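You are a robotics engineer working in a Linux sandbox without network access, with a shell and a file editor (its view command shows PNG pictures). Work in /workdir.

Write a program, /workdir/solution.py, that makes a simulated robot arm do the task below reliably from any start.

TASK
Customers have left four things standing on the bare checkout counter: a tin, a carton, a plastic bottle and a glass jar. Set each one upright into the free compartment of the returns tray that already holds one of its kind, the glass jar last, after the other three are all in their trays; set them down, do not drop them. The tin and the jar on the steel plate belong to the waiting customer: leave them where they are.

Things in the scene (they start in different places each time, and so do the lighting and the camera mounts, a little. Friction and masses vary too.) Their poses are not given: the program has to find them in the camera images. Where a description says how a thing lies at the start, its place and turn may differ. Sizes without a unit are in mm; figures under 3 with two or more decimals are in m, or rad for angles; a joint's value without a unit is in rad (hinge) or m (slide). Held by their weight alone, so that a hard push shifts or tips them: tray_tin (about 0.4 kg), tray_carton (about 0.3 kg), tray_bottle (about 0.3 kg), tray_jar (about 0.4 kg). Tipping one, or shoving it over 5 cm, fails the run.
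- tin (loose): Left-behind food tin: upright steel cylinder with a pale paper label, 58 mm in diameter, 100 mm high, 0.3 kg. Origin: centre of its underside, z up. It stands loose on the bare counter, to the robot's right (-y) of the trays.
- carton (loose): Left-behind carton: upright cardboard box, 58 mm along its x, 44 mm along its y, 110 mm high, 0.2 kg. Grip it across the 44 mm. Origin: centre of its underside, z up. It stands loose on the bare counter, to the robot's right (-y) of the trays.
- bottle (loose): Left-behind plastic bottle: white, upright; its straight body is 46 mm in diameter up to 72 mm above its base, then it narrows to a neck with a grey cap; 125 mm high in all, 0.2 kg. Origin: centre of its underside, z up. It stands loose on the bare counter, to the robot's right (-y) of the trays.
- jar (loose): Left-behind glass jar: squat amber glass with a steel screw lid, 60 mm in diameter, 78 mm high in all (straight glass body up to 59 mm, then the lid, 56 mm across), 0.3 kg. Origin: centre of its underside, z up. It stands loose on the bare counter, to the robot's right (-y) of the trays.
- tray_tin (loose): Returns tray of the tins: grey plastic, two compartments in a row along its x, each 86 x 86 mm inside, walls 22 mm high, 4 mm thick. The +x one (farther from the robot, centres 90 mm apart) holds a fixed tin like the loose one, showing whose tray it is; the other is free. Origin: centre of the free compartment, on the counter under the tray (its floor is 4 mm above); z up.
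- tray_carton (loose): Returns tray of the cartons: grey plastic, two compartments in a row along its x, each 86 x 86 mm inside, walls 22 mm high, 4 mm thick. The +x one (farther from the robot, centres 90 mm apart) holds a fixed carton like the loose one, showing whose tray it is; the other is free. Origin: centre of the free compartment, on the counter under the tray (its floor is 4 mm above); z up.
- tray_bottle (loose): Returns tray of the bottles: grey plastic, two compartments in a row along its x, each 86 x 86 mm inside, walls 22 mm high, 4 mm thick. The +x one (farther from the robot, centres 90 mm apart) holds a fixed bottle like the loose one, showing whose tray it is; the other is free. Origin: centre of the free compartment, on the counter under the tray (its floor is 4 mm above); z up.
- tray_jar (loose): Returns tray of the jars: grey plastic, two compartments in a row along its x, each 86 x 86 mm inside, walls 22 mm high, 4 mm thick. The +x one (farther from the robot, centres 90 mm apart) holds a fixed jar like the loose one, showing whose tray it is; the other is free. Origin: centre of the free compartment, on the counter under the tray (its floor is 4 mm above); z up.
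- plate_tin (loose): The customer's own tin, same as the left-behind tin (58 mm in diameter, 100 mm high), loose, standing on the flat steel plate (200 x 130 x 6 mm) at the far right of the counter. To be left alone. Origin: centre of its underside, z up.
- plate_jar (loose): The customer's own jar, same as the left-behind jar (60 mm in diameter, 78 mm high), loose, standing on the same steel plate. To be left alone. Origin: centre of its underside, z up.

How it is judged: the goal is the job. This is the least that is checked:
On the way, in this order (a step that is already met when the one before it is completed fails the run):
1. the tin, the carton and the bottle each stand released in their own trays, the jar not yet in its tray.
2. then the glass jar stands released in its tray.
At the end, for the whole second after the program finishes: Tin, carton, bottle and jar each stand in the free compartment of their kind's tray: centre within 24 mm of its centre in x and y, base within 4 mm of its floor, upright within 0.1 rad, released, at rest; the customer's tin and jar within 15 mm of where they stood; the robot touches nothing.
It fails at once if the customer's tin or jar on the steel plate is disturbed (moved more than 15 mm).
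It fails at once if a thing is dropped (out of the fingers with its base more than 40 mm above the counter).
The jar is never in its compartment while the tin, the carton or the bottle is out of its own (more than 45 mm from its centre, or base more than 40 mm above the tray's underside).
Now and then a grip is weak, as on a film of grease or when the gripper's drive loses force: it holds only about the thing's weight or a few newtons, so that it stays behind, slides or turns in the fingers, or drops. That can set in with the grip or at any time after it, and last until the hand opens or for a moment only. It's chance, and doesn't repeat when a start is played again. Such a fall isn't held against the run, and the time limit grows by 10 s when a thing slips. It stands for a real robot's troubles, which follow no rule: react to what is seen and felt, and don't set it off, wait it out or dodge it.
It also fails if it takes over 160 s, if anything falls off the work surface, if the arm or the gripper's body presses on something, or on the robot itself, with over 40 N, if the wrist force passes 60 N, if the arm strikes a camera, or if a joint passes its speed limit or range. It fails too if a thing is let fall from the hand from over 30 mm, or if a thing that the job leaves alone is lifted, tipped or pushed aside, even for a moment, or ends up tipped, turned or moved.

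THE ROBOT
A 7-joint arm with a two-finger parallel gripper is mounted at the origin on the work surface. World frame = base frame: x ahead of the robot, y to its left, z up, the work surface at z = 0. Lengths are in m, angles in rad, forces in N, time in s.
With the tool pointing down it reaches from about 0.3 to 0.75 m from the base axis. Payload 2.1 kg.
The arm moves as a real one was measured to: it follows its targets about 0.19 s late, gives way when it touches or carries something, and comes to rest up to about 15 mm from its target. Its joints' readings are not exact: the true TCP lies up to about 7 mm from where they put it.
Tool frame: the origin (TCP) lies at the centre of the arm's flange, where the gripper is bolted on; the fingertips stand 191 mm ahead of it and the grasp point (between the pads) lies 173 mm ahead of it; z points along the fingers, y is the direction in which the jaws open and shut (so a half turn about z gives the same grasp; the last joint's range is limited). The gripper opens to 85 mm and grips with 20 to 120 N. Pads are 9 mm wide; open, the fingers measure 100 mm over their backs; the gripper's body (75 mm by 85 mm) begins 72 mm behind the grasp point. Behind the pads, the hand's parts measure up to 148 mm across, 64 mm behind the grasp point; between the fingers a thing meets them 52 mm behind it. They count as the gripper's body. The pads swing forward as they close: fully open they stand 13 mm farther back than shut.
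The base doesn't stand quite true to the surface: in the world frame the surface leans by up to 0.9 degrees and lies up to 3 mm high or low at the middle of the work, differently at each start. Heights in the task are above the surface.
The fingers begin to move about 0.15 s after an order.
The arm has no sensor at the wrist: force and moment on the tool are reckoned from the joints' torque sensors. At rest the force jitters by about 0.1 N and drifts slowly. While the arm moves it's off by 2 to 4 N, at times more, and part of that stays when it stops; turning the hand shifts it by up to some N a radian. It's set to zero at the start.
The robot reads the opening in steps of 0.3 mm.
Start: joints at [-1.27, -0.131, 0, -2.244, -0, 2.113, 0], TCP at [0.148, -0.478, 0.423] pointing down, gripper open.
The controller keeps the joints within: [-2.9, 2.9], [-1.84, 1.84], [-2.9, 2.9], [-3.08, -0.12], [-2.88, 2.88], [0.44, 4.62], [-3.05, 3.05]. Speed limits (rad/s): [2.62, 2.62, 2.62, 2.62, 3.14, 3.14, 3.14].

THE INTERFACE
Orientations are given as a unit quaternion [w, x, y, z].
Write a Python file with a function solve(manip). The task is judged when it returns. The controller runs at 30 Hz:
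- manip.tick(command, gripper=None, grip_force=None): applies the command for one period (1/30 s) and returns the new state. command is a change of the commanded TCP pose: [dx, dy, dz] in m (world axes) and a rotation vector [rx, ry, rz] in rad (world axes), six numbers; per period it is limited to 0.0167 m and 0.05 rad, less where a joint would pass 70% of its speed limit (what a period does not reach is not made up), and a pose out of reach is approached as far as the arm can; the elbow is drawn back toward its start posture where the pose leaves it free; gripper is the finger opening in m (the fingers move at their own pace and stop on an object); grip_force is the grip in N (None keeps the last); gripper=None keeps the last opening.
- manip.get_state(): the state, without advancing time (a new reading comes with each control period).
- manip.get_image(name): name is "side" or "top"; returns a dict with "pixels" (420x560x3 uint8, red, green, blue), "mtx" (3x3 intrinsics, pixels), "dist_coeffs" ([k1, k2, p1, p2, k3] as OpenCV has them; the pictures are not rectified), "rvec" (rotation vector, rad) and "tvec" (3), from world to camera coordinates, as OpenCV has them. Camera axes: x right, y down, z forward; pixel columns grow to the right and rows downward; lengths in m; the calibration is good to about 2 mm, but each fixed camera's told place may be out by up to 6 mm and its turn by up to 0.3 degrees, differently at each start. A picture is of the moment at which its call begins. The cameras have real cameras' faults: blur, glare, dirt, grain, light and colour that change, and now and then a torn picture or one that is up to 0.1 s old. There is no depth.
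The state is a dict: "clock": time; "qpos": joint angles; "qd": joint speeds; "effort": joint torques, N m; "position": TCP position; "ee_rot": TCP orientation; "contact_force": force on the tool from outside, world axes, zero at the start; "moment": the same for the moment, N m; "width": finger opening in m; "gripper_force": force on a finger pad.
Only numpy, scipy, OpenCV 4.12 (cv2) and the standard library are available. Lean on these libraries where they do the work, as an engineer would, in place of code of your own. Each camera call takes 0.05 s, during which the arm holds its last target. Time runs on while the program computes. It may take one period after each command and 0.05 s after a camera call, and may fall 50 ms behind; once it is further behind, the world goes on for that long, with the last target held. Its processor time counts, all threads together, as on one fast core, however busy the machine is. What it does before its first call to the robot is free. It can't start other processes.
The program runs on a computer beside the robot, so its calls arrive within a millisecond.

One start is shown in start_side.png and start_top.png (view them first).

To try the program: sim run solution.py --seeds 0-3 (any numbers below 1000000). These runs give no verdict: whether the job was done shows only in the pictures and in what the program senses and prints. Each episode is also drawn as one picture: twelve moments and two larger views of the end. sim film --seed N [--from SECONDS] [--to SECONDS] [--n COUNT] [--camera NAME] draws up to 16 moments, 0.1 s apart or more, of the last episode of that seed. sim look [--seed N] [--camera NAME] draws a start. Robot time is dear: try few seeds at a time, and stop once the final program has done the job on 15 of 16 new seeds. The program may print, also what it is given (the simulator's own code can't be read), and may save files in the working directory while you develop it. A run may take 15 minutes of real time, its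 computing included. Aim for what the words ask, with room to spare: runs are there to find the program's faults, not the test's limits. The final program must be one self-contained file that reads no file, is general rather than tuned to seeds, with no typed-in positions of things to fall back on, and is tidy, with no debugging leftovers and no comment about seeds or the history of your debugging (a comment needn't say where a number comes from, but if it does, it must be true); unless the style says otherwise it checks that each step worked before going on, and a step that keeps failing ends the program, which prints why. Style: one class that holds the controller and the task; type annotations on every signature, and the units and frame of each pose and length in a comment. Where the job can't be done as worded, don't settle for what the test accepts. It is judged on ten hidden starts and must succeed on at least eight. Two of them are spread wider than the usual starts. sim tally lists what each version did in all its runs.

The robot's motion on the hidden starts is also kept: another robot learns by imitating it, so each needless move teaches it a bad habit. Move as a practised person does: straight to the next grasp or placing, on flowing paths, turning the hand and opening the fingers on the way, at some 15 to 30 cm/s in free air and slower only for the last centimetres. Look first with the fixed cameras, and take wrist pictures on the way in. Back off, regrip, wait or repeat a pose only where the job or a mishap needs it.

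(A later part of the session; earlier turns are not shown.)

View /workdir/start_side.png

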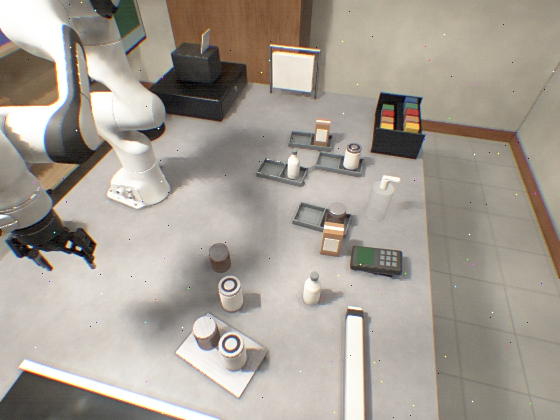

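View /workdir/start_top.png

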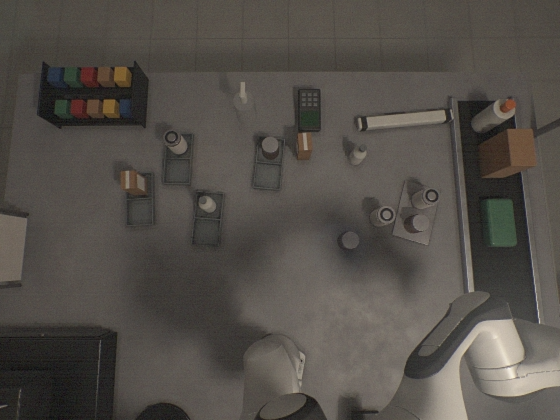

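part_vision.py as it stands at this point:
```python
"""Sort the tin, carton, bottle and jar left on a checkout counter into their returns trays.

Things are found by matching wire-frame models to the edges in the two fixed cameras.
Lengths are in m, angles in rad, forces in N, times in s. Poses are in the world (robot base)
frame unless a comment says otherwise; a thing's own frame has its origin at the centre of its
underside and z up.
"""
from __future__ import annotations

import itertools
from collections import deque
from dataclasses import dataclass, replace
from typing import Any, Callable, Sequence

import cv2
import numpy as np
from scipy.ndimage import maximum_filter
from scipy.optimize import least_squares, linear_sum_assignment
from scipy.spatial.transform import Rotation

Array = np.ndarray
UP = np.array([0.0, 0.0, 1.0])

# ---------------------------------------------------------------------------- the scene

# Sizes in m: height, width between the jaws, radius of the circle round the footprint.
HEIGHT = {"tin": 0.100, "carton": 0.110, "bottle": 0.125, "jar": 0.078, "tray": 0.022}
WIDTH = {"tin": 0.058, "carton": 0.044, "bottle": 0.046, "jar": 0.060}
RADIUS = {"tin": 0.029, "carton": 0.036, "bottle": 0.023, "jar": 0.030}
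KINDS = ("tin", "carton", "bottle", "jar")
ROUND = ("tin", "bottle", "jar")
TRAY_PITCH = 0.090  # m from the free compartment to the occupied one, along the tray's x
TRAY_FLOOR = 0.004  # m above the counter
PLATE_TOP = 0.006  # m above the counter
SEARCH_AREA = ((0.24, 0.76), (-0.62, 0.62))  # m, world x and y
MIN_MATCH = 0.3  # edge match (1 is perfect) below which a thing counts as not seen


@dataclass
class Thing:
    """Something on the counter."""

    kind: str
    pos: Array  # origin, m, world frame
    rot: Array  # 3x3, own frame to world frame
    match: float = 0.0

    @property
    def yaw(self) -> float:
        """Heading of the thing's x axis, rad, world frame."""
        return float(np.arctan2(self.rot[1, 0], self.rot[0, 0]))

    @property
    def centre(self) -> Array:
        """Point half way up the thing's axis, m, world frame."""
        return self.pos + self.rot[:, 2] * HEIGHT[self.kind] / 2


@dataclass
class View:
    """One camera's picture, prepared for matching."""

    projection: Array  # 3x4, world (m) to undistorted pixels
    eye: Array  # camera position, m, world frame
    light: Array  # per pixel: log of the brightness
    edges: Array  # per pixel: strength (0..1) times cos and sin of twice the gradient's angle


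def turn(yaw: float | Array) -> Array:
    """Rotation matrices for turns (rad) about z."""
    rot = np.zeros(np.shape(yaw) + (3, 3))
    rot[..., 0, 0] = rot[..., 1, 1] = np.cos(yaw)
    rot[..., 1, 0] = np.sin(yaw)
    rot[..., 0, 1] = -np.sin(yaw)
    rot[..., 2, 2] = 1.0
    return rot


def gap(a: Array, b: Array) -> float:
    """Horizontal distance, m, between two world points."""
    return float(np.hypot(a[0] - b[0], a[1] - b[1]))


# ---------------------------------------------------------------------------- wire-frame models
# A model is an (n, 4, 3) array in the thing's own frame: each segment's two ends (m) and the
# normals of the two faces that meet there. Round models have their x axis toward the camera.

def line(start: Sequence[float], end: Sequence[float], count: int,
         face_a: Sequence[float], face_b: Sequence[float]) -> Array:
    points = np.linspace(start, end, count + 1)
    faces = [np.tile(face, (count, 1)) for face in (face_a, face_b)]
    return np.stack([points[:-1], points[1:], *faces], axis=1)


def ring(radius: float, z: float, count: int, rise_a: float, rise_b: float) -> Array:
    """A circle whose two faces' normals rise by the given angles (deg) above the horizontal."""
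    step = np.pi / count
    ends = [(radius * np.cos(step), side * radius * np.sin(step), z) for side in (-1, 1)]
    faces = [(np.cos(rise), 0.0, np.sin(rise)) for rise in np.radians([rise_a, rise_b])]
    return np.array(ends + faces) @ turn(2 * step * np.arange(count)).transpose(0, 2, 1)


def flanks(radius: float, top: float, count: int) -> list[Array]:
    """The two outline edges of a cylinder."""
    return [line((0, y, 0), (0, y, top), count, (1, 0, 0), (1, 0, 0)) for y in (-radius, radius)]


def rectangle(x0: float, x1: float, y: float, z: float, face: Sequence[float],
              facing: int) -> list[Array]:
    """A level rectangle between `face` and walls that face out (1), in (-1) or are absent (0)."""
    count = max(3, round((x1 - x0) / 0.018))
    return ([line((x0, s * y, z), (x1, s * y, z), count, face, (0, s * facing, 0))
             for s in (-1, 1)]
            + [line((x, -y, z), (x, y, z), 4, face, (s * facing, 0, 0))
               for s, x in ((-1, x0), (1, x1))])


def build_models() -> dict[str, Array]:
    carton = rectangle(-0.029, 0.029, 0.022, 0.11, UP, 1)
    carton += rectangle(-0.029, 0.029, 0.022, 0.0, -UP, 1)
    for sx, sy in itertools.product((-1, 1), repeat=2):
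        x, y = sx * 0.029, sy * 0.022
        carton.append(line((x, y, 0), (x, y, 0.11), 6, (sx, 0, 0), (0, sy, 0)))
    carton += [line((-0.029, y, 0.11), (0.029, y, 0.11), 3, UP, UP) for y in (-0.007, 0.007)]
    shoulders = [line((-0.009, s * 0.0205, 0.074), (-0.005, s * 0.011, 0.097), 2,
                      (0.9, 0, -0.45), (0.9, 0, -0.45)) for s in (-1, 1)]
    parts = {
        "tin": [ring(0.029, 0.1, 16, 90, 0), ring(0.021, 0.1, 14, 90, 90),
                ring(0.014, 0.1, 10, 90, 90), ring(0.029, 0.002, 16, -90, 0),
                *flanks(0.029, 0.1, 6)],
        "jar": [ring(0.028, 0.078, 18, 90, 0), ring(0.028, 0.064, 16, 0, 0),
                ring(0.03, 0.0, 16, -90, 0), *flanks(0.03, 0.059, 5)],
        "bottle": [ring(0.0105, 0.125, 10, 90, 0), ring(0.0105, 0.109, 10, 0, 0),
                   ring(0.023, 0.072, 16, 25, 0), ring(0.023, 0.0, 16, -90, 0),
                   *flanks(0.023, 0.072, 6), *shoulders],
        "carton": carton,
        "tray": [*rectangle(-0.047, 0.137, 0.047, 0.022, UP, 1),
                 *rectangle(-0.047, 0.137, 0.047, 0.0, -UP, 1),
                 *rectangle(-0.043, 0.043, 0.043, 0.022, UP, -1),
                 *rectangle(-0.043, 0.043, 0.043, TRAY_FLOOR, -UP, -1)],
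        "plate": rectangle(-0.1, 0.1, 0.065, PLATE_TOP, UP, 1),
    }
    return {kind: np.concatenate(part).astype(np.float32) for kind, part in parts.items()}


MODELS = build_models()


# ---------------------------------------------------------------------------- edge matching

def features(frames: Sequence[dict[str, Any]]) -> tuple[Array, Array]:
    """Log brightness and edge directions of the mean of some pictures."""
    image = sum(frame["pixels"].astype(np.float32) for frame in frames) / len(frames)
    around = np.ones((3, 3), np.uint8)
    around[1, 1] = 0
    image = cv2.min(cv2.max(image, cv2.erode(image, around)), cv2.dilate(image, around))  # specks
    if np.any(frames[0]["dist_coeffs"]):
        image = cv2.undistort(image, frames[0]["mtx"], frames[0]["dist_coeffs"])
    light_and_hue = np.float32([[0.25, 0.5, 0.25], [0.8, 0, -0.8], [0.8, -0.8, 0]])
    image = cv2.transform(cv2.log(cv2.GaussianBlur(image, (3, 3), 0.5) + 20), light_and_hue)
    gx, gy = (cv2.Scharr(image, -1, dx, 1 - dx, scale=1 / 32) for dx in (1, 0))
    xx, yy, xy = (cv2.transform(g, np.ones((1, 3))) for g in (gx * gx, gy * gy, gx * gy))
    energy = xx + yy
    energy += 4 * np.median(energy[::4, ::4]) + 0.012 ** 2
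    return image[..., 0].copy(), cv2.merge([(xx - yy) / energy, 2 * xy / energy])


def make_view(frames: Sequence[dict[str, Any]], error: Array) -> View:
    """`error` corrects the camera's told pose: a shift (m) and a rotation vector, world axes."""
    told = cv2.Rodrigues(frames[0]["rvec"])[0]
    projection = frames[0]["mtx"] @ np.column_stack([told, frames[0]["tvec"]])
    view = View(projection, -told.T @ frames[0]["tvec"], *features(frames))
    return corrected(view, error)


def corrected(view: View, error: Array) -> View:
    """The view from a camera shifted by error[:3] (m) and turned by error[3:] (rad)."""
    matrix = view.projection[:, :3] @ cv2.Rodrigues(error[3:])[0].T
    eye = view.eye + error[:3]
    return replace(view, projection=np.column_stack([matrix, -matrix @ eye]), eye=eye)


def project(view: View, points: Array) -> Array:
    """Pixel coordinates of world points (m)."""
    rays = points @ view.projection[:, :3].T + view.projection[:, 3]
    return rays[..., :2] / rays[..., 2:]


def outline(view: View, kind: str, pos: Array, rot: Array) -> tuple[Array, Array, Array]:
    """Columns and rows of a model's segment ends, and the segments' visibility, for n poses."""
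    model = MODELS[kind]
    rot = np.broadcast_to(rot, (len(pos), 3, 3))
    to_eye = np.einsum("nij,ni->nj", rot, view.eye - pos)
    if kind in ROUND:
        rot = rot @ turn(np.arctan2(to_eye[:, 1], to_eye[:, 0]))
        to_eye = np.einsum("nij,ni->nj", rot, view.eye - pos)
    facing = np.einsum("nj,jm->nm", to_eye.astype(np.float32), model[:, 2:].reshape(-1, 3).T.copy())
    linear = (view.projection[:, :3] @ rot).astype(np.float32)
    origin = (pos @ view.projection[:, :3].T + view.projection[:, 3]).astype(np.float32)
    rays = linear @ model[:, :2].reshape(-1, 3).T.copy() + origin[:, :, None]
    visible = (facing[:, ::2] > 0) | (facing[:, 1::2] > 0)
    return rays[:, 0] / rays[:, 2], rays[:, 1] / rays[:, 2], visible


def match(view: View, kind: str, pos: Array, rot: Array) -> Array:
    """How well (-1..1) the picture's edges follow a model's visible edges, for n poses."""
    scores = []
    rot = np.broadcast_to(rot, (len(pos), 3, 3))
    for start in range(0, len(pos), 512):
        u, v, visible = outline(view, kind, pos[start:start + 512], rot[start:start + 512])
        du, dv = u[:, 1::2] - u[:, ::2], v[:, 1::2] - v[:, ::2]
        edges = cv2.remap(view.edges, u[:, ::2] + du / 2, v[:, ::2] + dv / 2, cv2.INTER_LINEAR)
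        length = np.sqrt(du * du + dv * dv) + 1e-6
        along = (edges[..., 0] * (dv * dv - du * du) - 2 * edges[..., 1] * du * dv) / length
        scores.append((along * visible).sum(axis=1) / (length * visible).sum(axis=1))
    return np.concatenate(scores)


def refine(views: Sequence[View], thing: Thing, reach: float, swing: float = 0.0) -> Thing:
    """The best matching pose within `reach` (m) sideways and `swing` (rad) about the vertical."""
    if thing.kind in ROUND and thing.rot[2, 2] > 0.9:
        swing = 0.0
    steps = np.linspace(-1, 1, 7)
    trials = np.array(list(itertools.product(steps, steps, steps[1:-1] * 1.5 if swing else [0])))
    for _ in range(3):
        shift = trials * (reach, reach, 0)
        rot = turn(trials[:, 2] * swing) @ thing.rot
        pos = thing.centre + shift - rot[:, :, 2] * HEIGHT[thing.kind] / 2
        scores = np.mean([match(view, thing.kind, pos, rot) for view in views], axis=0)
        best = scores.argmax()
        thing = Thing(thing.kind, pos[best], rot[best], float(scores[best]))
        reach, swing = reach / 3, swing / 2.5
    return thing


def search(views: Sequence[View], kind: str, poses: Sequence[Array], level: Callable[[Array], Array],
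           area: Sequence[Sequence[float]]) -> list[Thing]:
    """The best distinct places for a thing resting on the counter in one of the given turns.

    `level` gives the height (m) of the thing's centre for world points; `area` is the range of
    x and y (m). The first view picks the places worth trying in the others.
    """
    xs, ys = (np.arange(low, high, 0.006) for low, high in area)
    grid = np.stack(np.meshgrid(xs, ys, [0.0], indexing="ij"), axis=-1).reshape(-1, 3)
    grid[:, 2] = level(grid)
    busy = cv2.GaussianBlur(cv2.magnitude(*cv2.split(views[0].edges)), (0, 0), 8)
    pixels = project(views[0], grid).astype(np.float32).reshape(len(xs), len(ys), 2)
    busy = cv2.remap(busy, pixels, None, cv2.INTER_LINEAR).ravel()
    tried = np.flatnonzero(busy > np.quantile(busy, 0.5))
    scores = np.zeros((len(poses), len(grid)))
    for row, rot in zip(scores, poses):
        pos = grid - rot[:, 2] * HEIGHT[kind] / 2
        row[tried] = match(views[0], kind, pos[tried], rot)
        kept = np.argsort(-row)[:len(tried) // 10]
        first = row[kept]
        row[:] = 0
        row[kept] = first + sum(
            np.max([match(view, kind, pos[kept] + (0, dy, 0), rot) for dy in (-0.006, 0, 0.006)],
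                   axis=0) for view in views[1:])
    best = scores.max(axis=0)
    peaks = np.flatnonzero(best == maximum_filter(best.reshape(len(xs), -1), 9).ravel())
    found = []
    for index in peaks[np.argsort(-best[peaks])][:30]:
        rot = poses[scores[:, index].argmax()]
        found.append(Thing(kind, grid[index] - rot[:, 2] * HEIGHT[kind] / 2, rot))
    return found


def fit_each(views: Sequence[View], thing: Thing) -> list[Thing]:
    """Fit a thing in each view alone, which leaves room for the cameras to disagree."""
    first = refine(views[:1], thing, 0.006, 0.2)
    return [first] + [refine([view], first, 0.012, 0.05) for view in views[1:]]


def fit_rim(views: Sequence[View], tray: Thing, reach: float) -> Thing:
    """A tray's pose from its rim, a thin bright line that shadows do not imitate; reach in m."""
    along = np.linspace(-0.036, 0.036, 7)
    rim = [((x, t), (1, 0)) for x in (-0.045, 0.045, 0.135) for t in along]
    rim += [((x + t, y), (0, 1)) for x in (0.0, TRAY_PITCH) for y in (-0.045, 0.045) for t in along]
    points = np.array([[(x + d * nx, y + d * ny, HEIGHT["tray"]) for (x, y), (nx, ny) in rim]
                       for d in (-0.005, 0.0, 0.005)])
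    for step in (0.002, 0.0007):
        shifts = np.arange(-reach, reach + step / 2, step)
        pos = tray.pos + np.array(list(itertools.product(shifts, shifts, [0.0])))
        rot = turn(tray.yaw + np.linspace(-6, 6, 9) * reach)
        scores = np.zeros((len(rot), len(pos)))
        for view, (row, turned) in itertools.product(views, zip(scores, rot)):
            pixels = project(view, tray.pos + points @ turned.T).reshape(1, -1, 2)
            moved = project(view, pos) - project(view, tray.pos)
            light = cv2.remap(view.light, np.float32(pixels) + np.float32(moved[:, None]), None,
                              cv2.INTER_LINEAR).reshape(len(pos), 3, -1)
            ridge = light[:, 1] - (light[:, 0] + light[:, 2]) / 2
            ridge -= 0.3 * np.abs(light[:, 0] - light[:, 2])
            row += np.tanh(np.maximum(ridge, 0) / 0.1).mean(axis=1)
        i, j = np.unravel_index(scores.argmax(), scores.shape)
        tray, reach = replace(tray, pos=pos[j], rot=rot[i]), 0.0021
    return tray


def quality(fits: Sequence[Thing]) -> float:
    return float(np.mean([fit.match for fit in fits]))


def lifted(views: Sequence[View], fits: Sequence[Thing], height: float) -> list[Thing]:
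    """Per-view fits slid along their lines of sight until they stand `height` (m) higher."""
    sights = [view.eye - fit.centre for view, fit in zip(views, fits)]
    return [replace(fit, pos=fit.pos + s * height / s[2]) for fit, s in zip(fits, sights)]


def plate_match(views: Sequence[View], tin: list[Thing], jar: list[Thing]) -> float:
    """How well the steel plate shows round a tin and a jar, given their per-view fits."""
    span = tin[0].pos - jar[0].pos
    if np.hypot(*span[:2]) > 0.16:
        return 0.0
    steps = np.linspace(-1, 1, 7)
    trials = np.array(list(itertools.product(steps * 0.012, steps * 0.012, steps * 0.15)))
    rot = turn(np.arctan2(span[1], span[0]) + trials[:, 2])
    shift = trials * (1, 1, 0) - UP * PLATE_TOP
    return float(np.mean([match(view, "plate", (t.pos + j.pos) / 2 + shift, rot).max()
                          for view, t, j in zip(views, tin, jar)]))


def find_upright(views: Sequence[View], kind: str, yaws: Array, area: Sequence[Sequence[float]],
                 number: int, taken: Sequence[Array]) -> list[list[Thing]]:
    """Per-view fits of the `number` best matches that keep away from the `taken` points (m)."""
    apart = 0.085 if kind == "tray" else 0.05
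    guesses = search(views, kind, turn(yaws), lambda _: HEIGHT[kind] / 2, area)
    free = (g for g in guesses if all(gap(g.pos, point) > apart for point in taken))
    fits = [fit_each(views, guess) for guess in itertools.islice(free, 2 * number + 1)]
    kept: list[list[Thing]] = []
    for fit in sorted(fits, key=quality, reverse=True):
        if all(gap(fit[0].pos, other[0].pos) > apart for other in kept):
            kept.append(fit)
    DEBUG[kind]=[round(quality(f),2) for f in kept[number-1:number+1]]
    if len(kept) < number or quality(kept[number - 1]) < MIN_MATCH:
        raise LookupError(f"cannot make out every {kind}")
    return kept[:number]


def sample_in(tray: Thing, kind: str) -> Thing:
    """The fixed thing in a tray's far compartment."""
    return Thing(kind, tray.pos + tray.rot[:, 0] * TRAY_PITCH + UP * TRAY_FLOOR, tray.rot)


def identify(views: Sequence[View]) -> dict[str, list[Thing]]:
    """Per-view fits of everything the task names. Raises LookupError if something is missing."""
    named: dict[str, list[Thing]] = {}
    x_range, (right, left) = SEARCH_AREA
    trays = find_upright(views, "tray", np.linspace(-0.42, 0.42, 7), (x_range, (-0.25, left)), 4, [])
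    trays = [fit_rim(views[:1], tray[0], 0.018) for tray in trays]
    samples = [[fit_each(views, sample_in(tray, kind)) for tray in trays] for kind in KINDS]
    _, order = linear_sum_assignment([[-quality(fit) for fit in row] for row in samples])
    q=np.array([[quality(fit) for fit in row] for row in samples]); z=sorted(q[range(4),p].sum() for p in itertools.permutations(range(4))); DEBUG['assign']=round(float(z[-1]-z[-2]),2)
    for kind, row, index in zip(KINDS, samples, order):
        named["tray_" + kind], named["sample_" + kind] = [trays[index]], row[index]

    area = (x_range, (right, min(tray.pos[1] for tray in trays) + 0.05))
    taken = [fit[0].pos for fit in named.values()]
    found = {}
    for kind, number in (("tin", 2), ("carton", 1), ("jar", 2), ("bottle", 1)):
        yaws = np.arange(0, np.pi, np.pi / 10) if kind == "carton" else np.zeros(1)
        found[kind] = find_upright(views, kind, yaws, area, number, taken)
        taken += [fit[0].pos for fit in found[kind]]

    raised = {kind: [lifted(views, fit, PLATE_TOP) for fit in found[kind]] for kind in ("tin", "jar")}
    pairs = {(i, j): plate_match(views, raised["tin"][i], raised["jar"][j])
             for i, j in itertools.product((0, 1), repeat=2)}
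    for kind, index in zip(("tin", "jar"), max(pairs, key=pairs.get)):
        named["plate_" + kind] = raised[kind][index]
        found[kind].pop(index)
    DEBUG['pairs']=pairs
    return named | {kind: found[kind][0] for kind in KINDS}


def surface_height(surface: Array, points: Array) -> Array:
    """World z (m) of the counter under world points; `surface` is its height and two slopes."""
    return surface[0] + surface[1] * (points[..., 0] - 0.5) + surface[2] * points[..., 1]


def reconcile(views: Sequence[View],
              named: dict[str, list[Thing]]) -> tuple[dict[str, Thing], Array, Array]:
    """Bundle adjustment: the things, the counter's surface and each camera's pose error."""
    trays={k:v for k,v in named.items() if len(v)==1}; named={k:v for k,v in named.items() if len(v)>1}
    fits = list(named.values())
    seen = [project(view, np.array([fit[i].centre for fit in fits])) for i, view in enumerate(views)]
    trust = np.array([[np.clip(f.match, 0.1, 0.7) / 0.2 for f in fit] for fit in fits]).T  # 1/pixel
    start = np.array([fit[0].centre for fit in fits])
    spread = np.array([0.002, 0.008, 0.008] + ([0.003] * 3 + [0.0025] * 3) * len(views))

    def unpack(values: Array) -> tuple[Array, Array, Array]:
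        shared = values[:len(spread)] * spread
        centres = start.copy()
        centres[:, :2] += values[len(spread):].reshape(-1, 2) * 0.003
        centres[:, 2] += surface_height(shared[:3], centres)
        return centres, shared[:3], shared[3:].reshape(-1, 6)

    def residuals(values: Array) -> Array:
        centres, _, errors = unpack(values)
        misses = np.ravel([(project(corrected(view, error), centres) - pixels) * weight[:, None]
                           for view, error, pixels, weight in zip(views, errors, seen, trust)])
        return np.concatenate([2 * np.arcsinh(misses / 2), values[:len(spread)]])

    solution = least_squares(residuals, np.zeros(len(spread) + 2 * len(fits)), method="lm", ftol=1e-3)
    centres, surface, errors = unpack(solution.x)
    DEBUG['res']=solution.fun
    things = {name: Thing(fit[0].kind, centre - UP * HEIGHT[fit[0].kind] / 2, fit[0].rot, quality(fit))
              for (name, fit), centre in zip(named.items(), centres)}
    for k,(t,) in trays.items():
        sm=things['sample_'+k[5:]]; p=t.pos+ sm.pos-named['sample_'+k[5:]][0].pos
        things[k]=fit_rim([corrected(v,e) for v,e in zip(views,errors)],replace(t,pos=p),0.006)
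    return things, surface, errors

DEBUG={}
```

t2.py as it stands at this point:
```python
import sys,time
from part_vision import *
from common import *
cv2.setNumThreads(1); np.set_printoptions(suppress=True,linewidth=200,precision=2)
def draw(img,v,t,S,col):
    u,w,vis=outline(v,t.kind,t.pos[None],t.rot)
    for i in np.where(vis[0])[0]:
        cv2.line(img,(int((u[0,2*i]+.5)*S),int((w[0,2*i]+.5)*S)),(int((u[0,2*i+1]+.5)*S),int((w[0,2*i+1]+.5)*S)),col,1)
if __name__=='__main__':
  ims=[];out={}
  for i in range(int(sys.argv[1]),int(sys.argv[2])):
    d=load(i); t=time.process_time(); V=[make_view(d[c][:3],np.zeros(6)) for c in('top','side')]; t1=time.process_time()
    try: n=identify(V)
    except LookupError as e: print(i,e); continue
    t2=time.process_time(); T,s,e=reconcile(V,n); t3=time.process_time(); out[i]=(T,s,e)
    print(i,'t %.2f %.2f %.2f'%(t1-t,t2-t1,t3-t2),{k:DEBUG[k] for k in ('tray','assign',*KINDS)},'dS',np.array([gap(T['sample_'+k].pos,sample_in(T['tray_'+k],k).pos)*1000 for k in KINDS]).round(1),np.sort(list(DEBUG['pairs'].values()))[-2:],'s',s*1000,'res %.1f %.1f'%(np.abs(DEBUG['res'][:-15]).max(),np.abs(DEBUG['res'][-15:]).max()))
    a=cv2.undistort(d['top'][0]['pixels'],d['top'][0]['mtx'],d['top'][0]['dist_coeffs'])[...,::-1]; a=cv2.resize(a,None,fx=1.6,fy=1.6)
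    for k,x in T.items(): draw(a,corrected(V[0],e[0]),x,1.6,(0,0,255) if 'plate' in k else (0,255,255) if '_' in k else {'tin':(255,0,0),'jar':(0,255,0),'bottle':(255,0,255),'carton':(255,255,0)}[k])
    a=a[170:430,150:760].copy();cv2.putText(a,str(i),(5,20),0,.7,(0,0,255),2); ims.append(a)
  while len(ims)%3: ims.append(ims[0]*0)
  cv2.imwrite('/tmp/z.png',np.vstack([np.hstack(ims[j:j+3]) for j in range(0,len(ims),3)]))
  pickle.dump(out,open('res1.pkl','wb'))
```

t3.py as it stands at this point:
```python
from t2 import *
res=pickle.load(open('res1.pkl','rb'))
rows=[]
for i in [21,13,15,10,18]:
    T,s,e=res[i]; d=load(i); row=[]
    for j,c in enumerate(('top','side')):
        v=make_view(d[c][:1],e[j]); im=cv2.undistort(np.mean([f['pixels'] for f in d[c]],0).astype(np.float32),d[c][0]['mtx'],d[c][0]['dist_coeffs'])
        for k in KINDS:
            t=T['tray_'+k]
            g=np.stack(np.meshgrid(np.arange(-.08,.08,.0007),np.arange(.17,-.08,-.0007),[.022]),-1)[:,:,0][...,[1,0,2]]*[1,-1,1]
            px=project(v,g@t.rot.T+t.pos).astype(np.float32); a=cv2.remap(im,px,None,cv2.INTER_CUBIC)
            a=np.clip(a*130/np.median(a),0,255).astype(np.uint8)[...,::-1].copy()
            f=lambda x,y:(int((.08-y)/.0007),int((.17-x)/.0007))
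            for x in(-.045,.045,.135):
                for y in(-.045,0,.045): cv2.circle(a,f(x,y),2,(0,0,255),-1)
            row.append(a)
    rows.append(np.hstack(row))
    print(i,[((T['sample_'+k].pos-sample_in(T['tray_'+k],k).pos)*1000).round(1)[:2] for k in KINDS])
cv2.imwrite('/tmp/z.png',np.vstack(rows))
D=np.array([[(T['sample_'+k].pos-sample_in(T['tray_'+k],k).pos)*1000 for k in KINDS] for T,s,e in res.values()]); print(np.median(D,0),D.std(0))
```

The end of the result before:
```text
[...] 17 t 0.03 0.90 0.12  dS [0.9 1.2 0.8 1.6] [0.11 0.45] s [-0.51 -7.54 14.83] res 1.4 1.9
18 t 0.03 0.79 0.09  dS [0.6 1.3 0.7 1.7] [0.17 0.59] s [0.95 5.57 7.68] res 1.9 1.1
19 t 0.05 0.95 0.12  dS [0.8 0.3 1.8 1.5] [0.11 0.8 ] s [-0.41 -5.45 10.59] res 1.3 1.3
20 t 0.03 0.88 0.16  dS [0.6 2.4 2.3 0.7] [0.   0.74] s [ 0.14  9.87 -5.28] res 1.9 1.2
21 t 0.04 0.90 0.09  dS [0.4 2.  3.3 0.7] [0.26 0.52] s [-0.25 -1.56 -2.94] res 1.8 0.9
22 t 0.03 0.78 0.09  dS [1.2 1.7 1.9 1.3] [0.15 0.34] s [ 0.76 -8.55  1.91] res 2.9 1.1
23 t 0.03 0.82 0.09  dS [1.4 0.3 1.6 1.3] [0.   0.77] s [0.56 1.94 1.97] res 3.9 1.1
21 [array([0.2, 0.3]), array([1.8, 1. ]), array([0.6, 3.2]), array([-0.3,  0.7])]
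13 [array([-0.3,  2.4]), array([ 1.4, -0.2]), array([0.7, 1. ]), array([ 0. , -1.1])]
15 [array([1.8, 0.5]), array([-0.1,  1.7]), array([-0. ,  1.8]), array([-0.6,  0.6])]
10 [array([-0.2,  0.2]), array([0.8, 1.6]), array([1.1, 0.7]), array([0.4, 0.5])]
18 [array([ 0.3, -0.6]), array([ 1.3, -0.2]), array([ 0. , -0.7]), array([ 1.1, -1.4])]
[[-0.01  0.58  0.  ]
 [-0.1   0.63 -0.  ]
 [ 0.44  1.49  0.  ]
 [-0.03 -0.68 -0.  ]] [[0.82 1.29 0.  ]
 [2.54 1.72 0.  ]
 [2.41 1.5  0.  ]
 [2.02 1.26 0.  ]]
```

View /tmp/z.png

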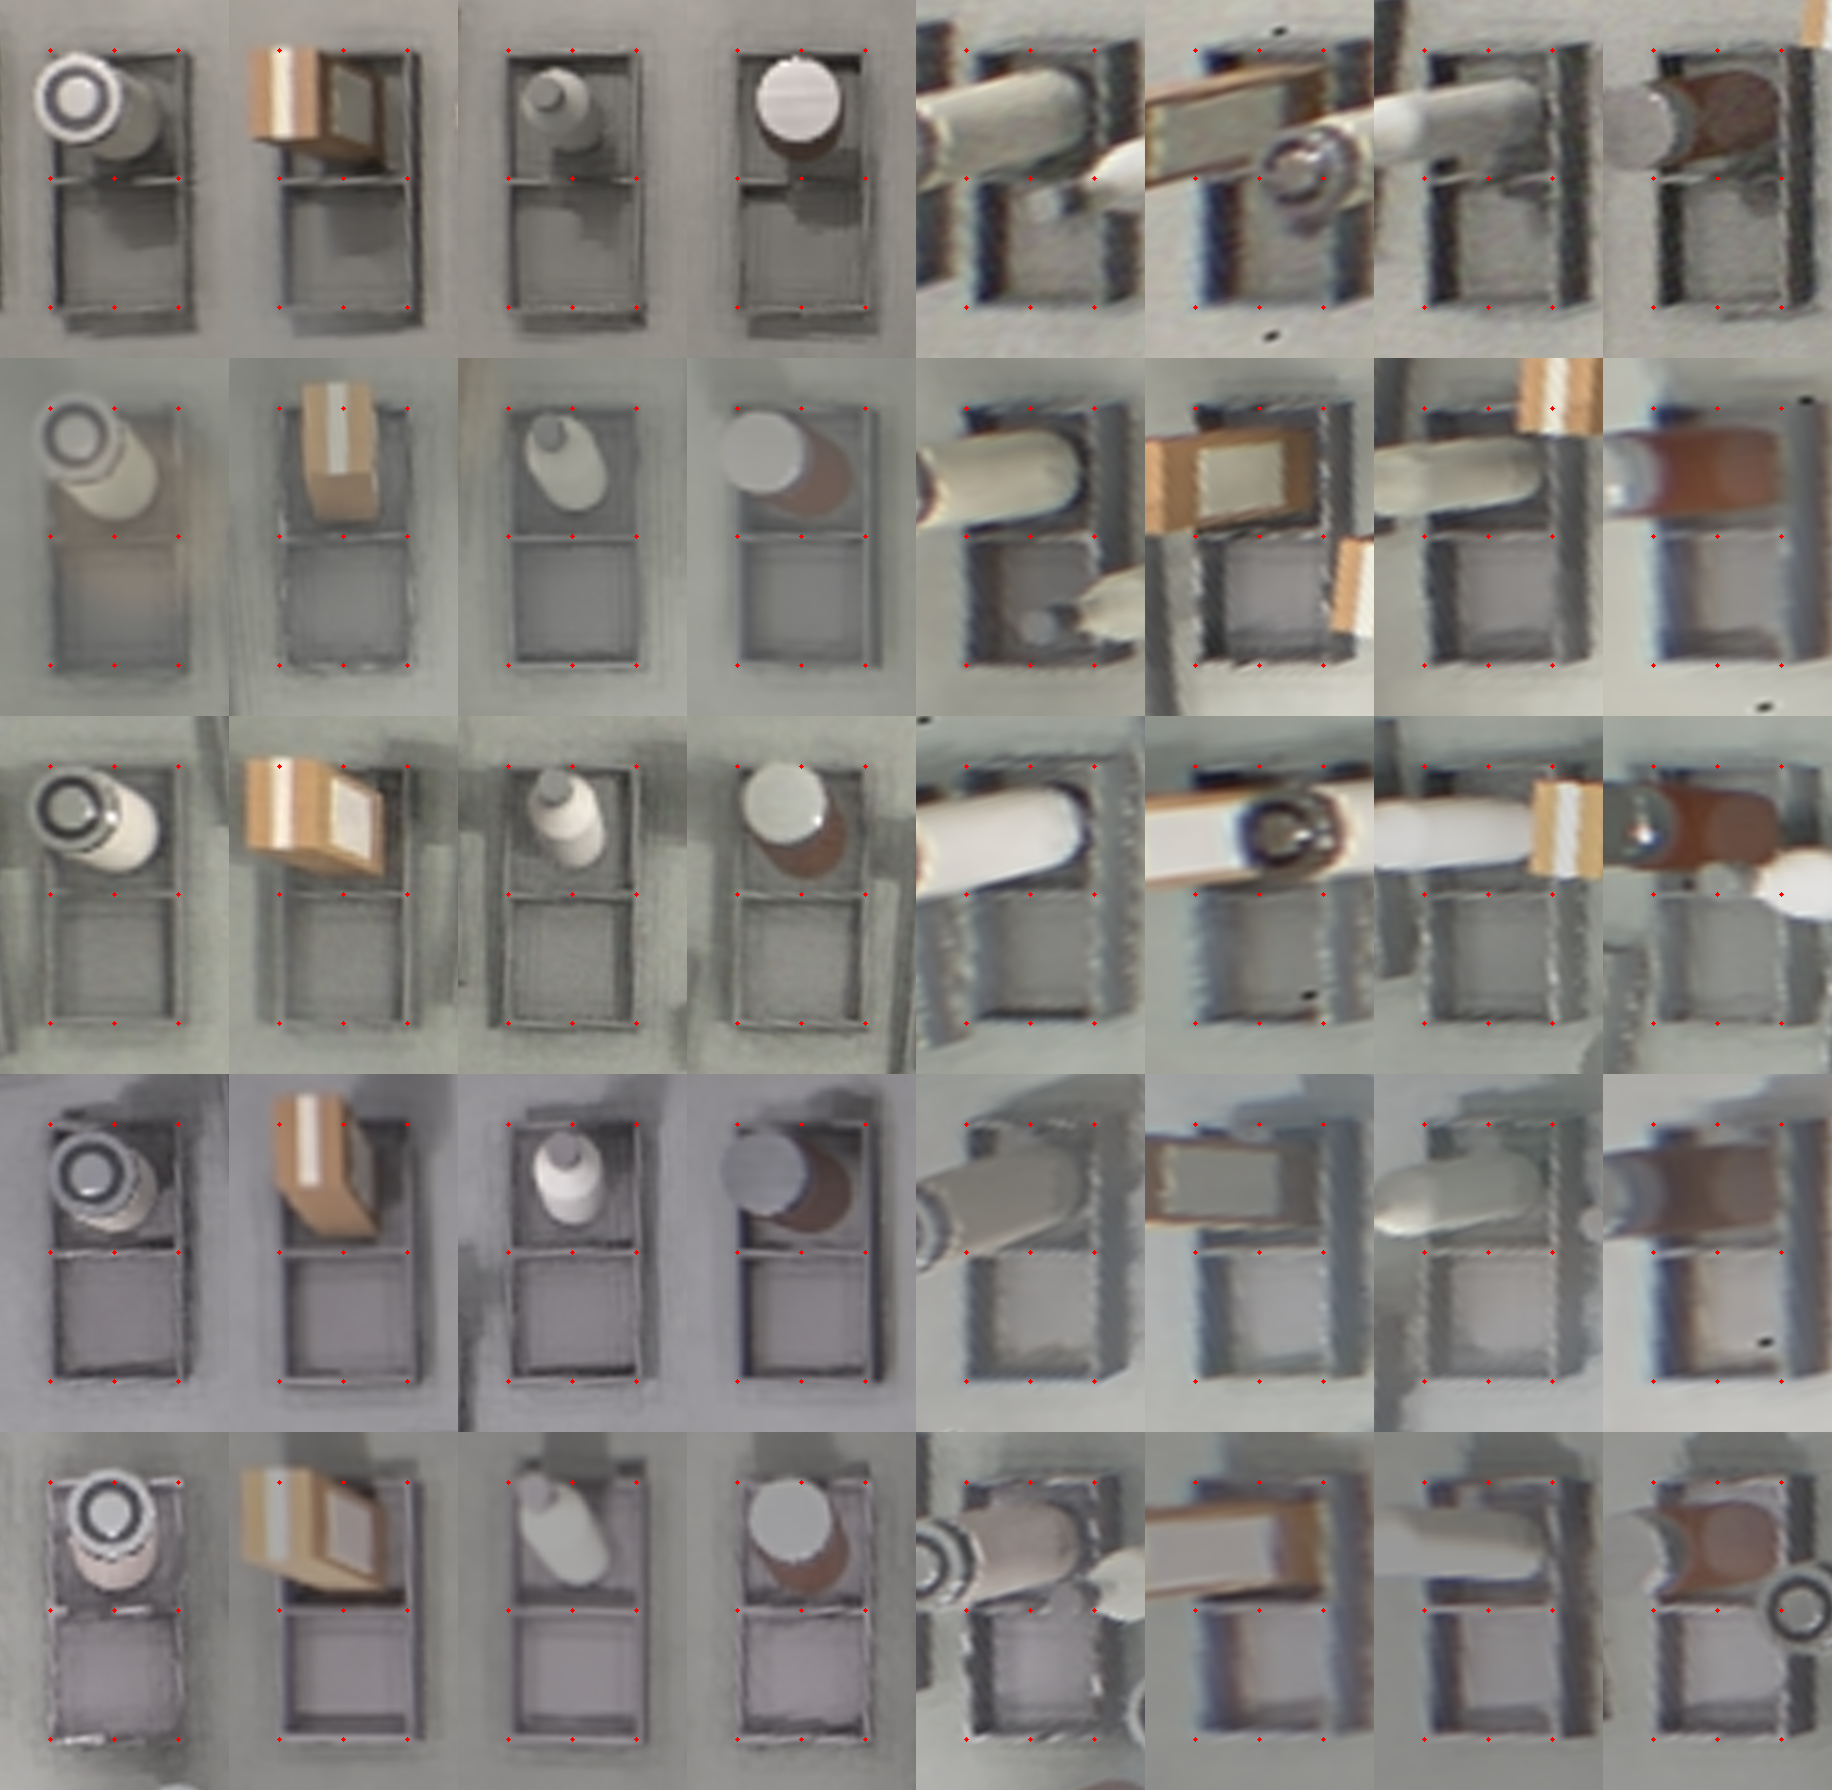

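```bash
cd /workdir; python3 - <<'E'
s=open('part_vision.py').read()
a=s.index('def fit_rim'); b=s.index('def quality')
s=s[:a]+'''def rim_match(view: View, pos: Array, rot: Array) -> Array:
    """How well (0..1) a tray's rim shows as a thin bright line, for n poses; shadows do not."""
    along = np.linspace(-0.036, 0.036, 7)
    rim = [(x, t, 1, 0) for x in (-0.045, 0.045, 0.135) for t in along]
    rim += [(x + t, y, 0, 1) for x in (0.0, TRAY_PITCH) for y in (-0.045, 0.045) for t in along]
    points = np.array([(x + d * nx, y + d * ny, HEIGHT["tray"])
                       for d in (-0.005, 0.0, 0.005) for x, y, nx, ny in rim])
    pixels = project(view, pos[:, None] + points @ rot.transpose(0, 2, 1)).astype(np.float32)
    before, on, after = np.split(cv2.remap(view.light, pixels, None, cv2.INTER_LINEAR), 3, axis=1)
    ridge = on - (before + after) / 2 - 0.3 * np.abs(before - after)
    return np.tanh(np.maximum(ridge, 0) / 0.1).mean(axis=1)


def fit_tray(views: Sequence[View], sample: Thing) -> Thing:
    """A tray's pose from its walls, its rim and the sample fixed in its far compartment."""
    steps = np.linspace(-1, 1, 5)
    trials = np.array(list(itertools.product(steps, steps, np.linspace(-1, 1, 9))))
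    for reach, swing in ((0.005, 0.14), (0.0015, 0.03)):
        centre, rot = sample.pos + trials * (reach, reach, 0), turn(sample.yaw + trials[:, 2] * swing)
        pos = centre - rot[:, :, 0] * TRAY_PITCH - UP * TRAY_FLOOR
        scores = np.mean([match(view, "tray", pos, rot) + rim_match(view, pos, rot)
                          + match(view, sample.kind, centre, rot) for view in views], axis=0)
        best = scores.argmax()
        sample = replace(sample, pos=centre[best], rot=rot[best])
    return Thing("tray", pos[best], rot[best], scores[best] / 3)


'''+s[b:]
s=s.replace('''    trays = [fit_rim(views[:1], tray[0], 0.018) for tray in trays]
    samples = [[fit_each(views, sample_in(tray, kind)) for tray in trays] for kind in KINDS]
''','''    trays = [tray[0] for tray in trays]
    samples = [[fit_each(views, sample_in(tray, kind), 0.015) for tray in trays] for kind in KINDS]
''').replace('''named["tray_" + kind], named["sample_" + kind] = [trays[index]], row[index]''','''named["sample_" + kind] = row[index]''')
s=s.replace("thing: Thing) -> list[Thing]:\n    \"\"\"Fit a thing in each","thing: Thing, reach: float) -> list[Thing]:\n    \"\"\"Fit a thing in each").replace("refine(views[:1], thing, 0.006, 0.2)","refine(views[:1], thing, reach, 0.2)").replace("fit_each(views, guess)","fit_each(views, guess, 0.006)")
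s=s.replace("taken = [fit[0].pos for fit in named.values()]","taken = [fit[0].pos for fit in named.values()] + [tray.pos for tray in trays]")
s=s.replace("    trays={k:v for k,v in named.items() if len(v)==1}; named={k:v for k,v in named.items() if len(v)>1}\n","")
a=s.index("    for k,(t,) in trays"); b=s.index("    return things, surface")
s=s[:a]+s[b:]
open('part_vision.py','w').write(s)
s=open('t2.py').read()
s=s.replace("T,s,e=reconcile(V,n);","T,s,e=reconcile(V,n); T.update({'tray_'+k:fit_tray([corrected(v,x) for v,x in zip(V,e)],T['sample_'+k]) for k in KINDS});")
open('t2.py','w').write(s)
E
sed -i 's/\[21,13,15,10,18\]/[21,12,2,8,5]/' t3.py
export OMP_NUM_THREADS=1 OPENBLAS_NUM_THREADS=1; python3 t2.py 0 24 | sed "s/'tin.*}//"; python3 t3.py
```

View /tmp/z.png

```text
0 t 0.09 1.12 0.21 {'tray': [0.64, 0.49], 'assign': 0.38,  dS [0.7 1.1 2.3 0.7] [0.   0.78] s [ -1.   -11.14   5.13] res 2.4 1.4
1 t 0.07 1.34 0.19 {'tray': [0.66, 0.44], 'assign': 0.27,  dS [2.6 1.9 0.8 0.7] [0.   0.63] s [ 0.42 -8.92 10.92] res 1.9 1.4
2 t 0.04 1.10 0.14 {'tray': [0.58, 0.4], 'assign': 0.37,  dS [0.  1.1 1.7 0. ] [0.22 0.67] s [0.1  8.98 5.33] res 1.5 1.1
3 t 0.04 0.98 0.17 {'tray': [0.73, 0.47], 'assign': 0.36,  dS [1.5 1.8 1.9 1.1] [0.13 0.67] s [-0.29  1.02 -0.34] res 3.0 0.6
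4 t 0.03 1.01 0.16 {'tray': [0.64, 0.45], 'assign': 0.49,  dS [0.8 1.1 0.  0.8] [0.15 0.65] s [ 0.05 -3.82  6.33] res 2.4 1.0
5 t 0.05 1.14 0.16 {'tray': [0.69, 0.45], 'assign': 0.29,  dS [0.7 1.5 0.8 1.1] [0.14 0.69] s [-0.19  5.52 14.6 ] res 4.7 1.8
6 t 0.04 0.98 0.18 {'tray': [0.68, 0.48], 'assign': 0.51,  dS [0.  1.5 1.9 1.7] [0.17 0.58] s [ 0.27 -8.56 -1.56] res 2.2 1.1
7 t 0.03 0.99 0.10 {'tray': [0.76, 0.47], 'assign': 0.29,  dS [0.  3.7 0.8 0. ] [0.08 0.71] s [ 0.31  8.31 12.04] res 1.4 1.5
8 t 0.04 0.74 0.11 {'tray': [0.56, 0.38], 'assign': 0.43,  dS [1.7 1.7 0.7 0.8] [0.17 0.71] s [-0.19 -9.54  0.27] res 1.4 1.2
9 t 0.03 0.71 0.14 {'tray': [0.63, 0.41], 'assign': 0.42,  dS [0.8 0.  0.8 0.7] [0.23 0.78] s [ 0.12 -3.65  1.34] res 4.3 0.9
10 t 0.03 0.82 0.13 {'tray': [0.71, 0.48], 'assign': 0.41,  dS [0.  1.8 1.3 0.8] [0.13 0.7 ] s [ 1.17 -9.67 10.7 ] res 2.4 1.3
11 t 0.05 0.75 0.12 {'tray': [0.62, 0.44], 'assign': 0.35,  dS [1.1 1.9 1.7 2.5] [0.12 0.7 ] s [0.26 9.12 0.27] res 2.2 1.6
12 t 0.03 0.84 0.21 {'tray': [0.62, 0.4], 'assign': 0.27,  dS [0.  1.3 0.  1.1] [0.09 0.8 ] s [0.16 2.85 5.83] res 1.5 0.7
13 t 0.03 1.15 0.19 {'tray': [0.61, 0.5], 'assign': 0.29,  dS [1.1 1.  1.1 1.1] [0.   0.31] s [-0.09  1.33 -0.89] res 1.6 0.9
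14 t 0.05 1.10 0.21 {'tray': [0.68, 0.44], 'assign': 0.39,  dS [0.8 1.8 1.1 0.7] [0.22 0.7 ] s [-0.78 -1.47 -3.18] res 2.8 0.8
15 t 0.04 1.22 0.17 {'tray': [0.51, 0.37], 'assign': 0.2,  dS [1.1 1.7 1.5 1. ] [0.   0.55] s [ 0.45  1.8  -4.34] res 1.9 0.8
16 t 0.06 1.15 0.16 {'tray': [0.65, 0.41], 'assign': 0.28,  dS [0.8 0.  1.8 0. ] [0.   0.89] s [-0.23 -0.84  7.51] res 2.0 0.9
17 t 0.05 1.14 0.20 {'tray': [0.72, 0.45], 'assign': 0.33,  dS [0.  1.1 0.  0.8] [0.11 0.45] s [-0.48 -7.25 15.16] res 1.4 1.9
18 t 0.06 1.11 0.16 {'tray': [0.52, 0.48], 'assign': 0.42,  dS [0.7 0.8 0.7 1.1] [0.17 0.59] s [1.09 5.88 5.14] res 2.9 1.3
19 t 0.04 1.23 0.19 {'tray': [0.61, 0.4], 'assign': 0.36,  dS [0.  0.7 0.8 1.1] [0.11 0.8 ] s [-0.39 -6.18 10.42] res 1.3 1.3
20 t 0.06 1.13 0.15 {'tray': [0.65, 0.4], 'assign': 0.32,  dS [1.1 1.9 1.8 0.8] [0.   0.74] s [ 0.12 10.46 -4.79] res 2.0 1.3
21 t 0.06 1.08 0.18 {'tray': [0.69, 0.48], 'assign': 0.33,  dS [1.1 2.3 2.  0. ] [0.26 0.52] s [-0.26 -1.51 -2.83] res 1.8 0.9
22 t 0.05 1.15 0.17 {'tray': [0.66, 0.47], 'assign': 0.35,  dS [1.1 0.8 1.5 1.1] [0.15 0.34] s [ 0.75 -9.61  1.78] res 2.9 1.2
23 t 0.04 1.11 0.18 {'tray': [0.72, 0.41], 'assign': 0.4,  dS [0.  1.8 1.9 1.1] [0.   0.77] s [0.59 1.91 1.2 ] res 3.9 1.2
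21 [array([0.8, 0.7]), array([1.7, 1.5]), array([1. , 1.8]), array([0., 0.])]
12 [array([0., 0.]), array([ 0.8, -1. ]), array([0., 0.]), array([0.8, 0.8])]
2 [array([0., 0.]), array([-0.8, -0.7]), array([0.8, 1.5]), array([0., 0.])]
8 [array([1.5, 0.8]), array([0.8, 1.5]), array([0. , 0.7]), array([0. , 0.8])]
5 [array([ 0. , -0.7]), array([1.5, 0. ]), array([0.8, 0. ]), array([-0.8, -0.7])]
[[0.   0.   0.  ]
 [0.   0.75 0.  ]
 [0.   0.88 0.  ]
 [0.   0.   0.  ]] [[0.48 0.73 0.  ]
 [1.06 0.96 0.  ]
 [0.52 0.77 0.  ]
 [0.47 0.87 0.  ]]
```

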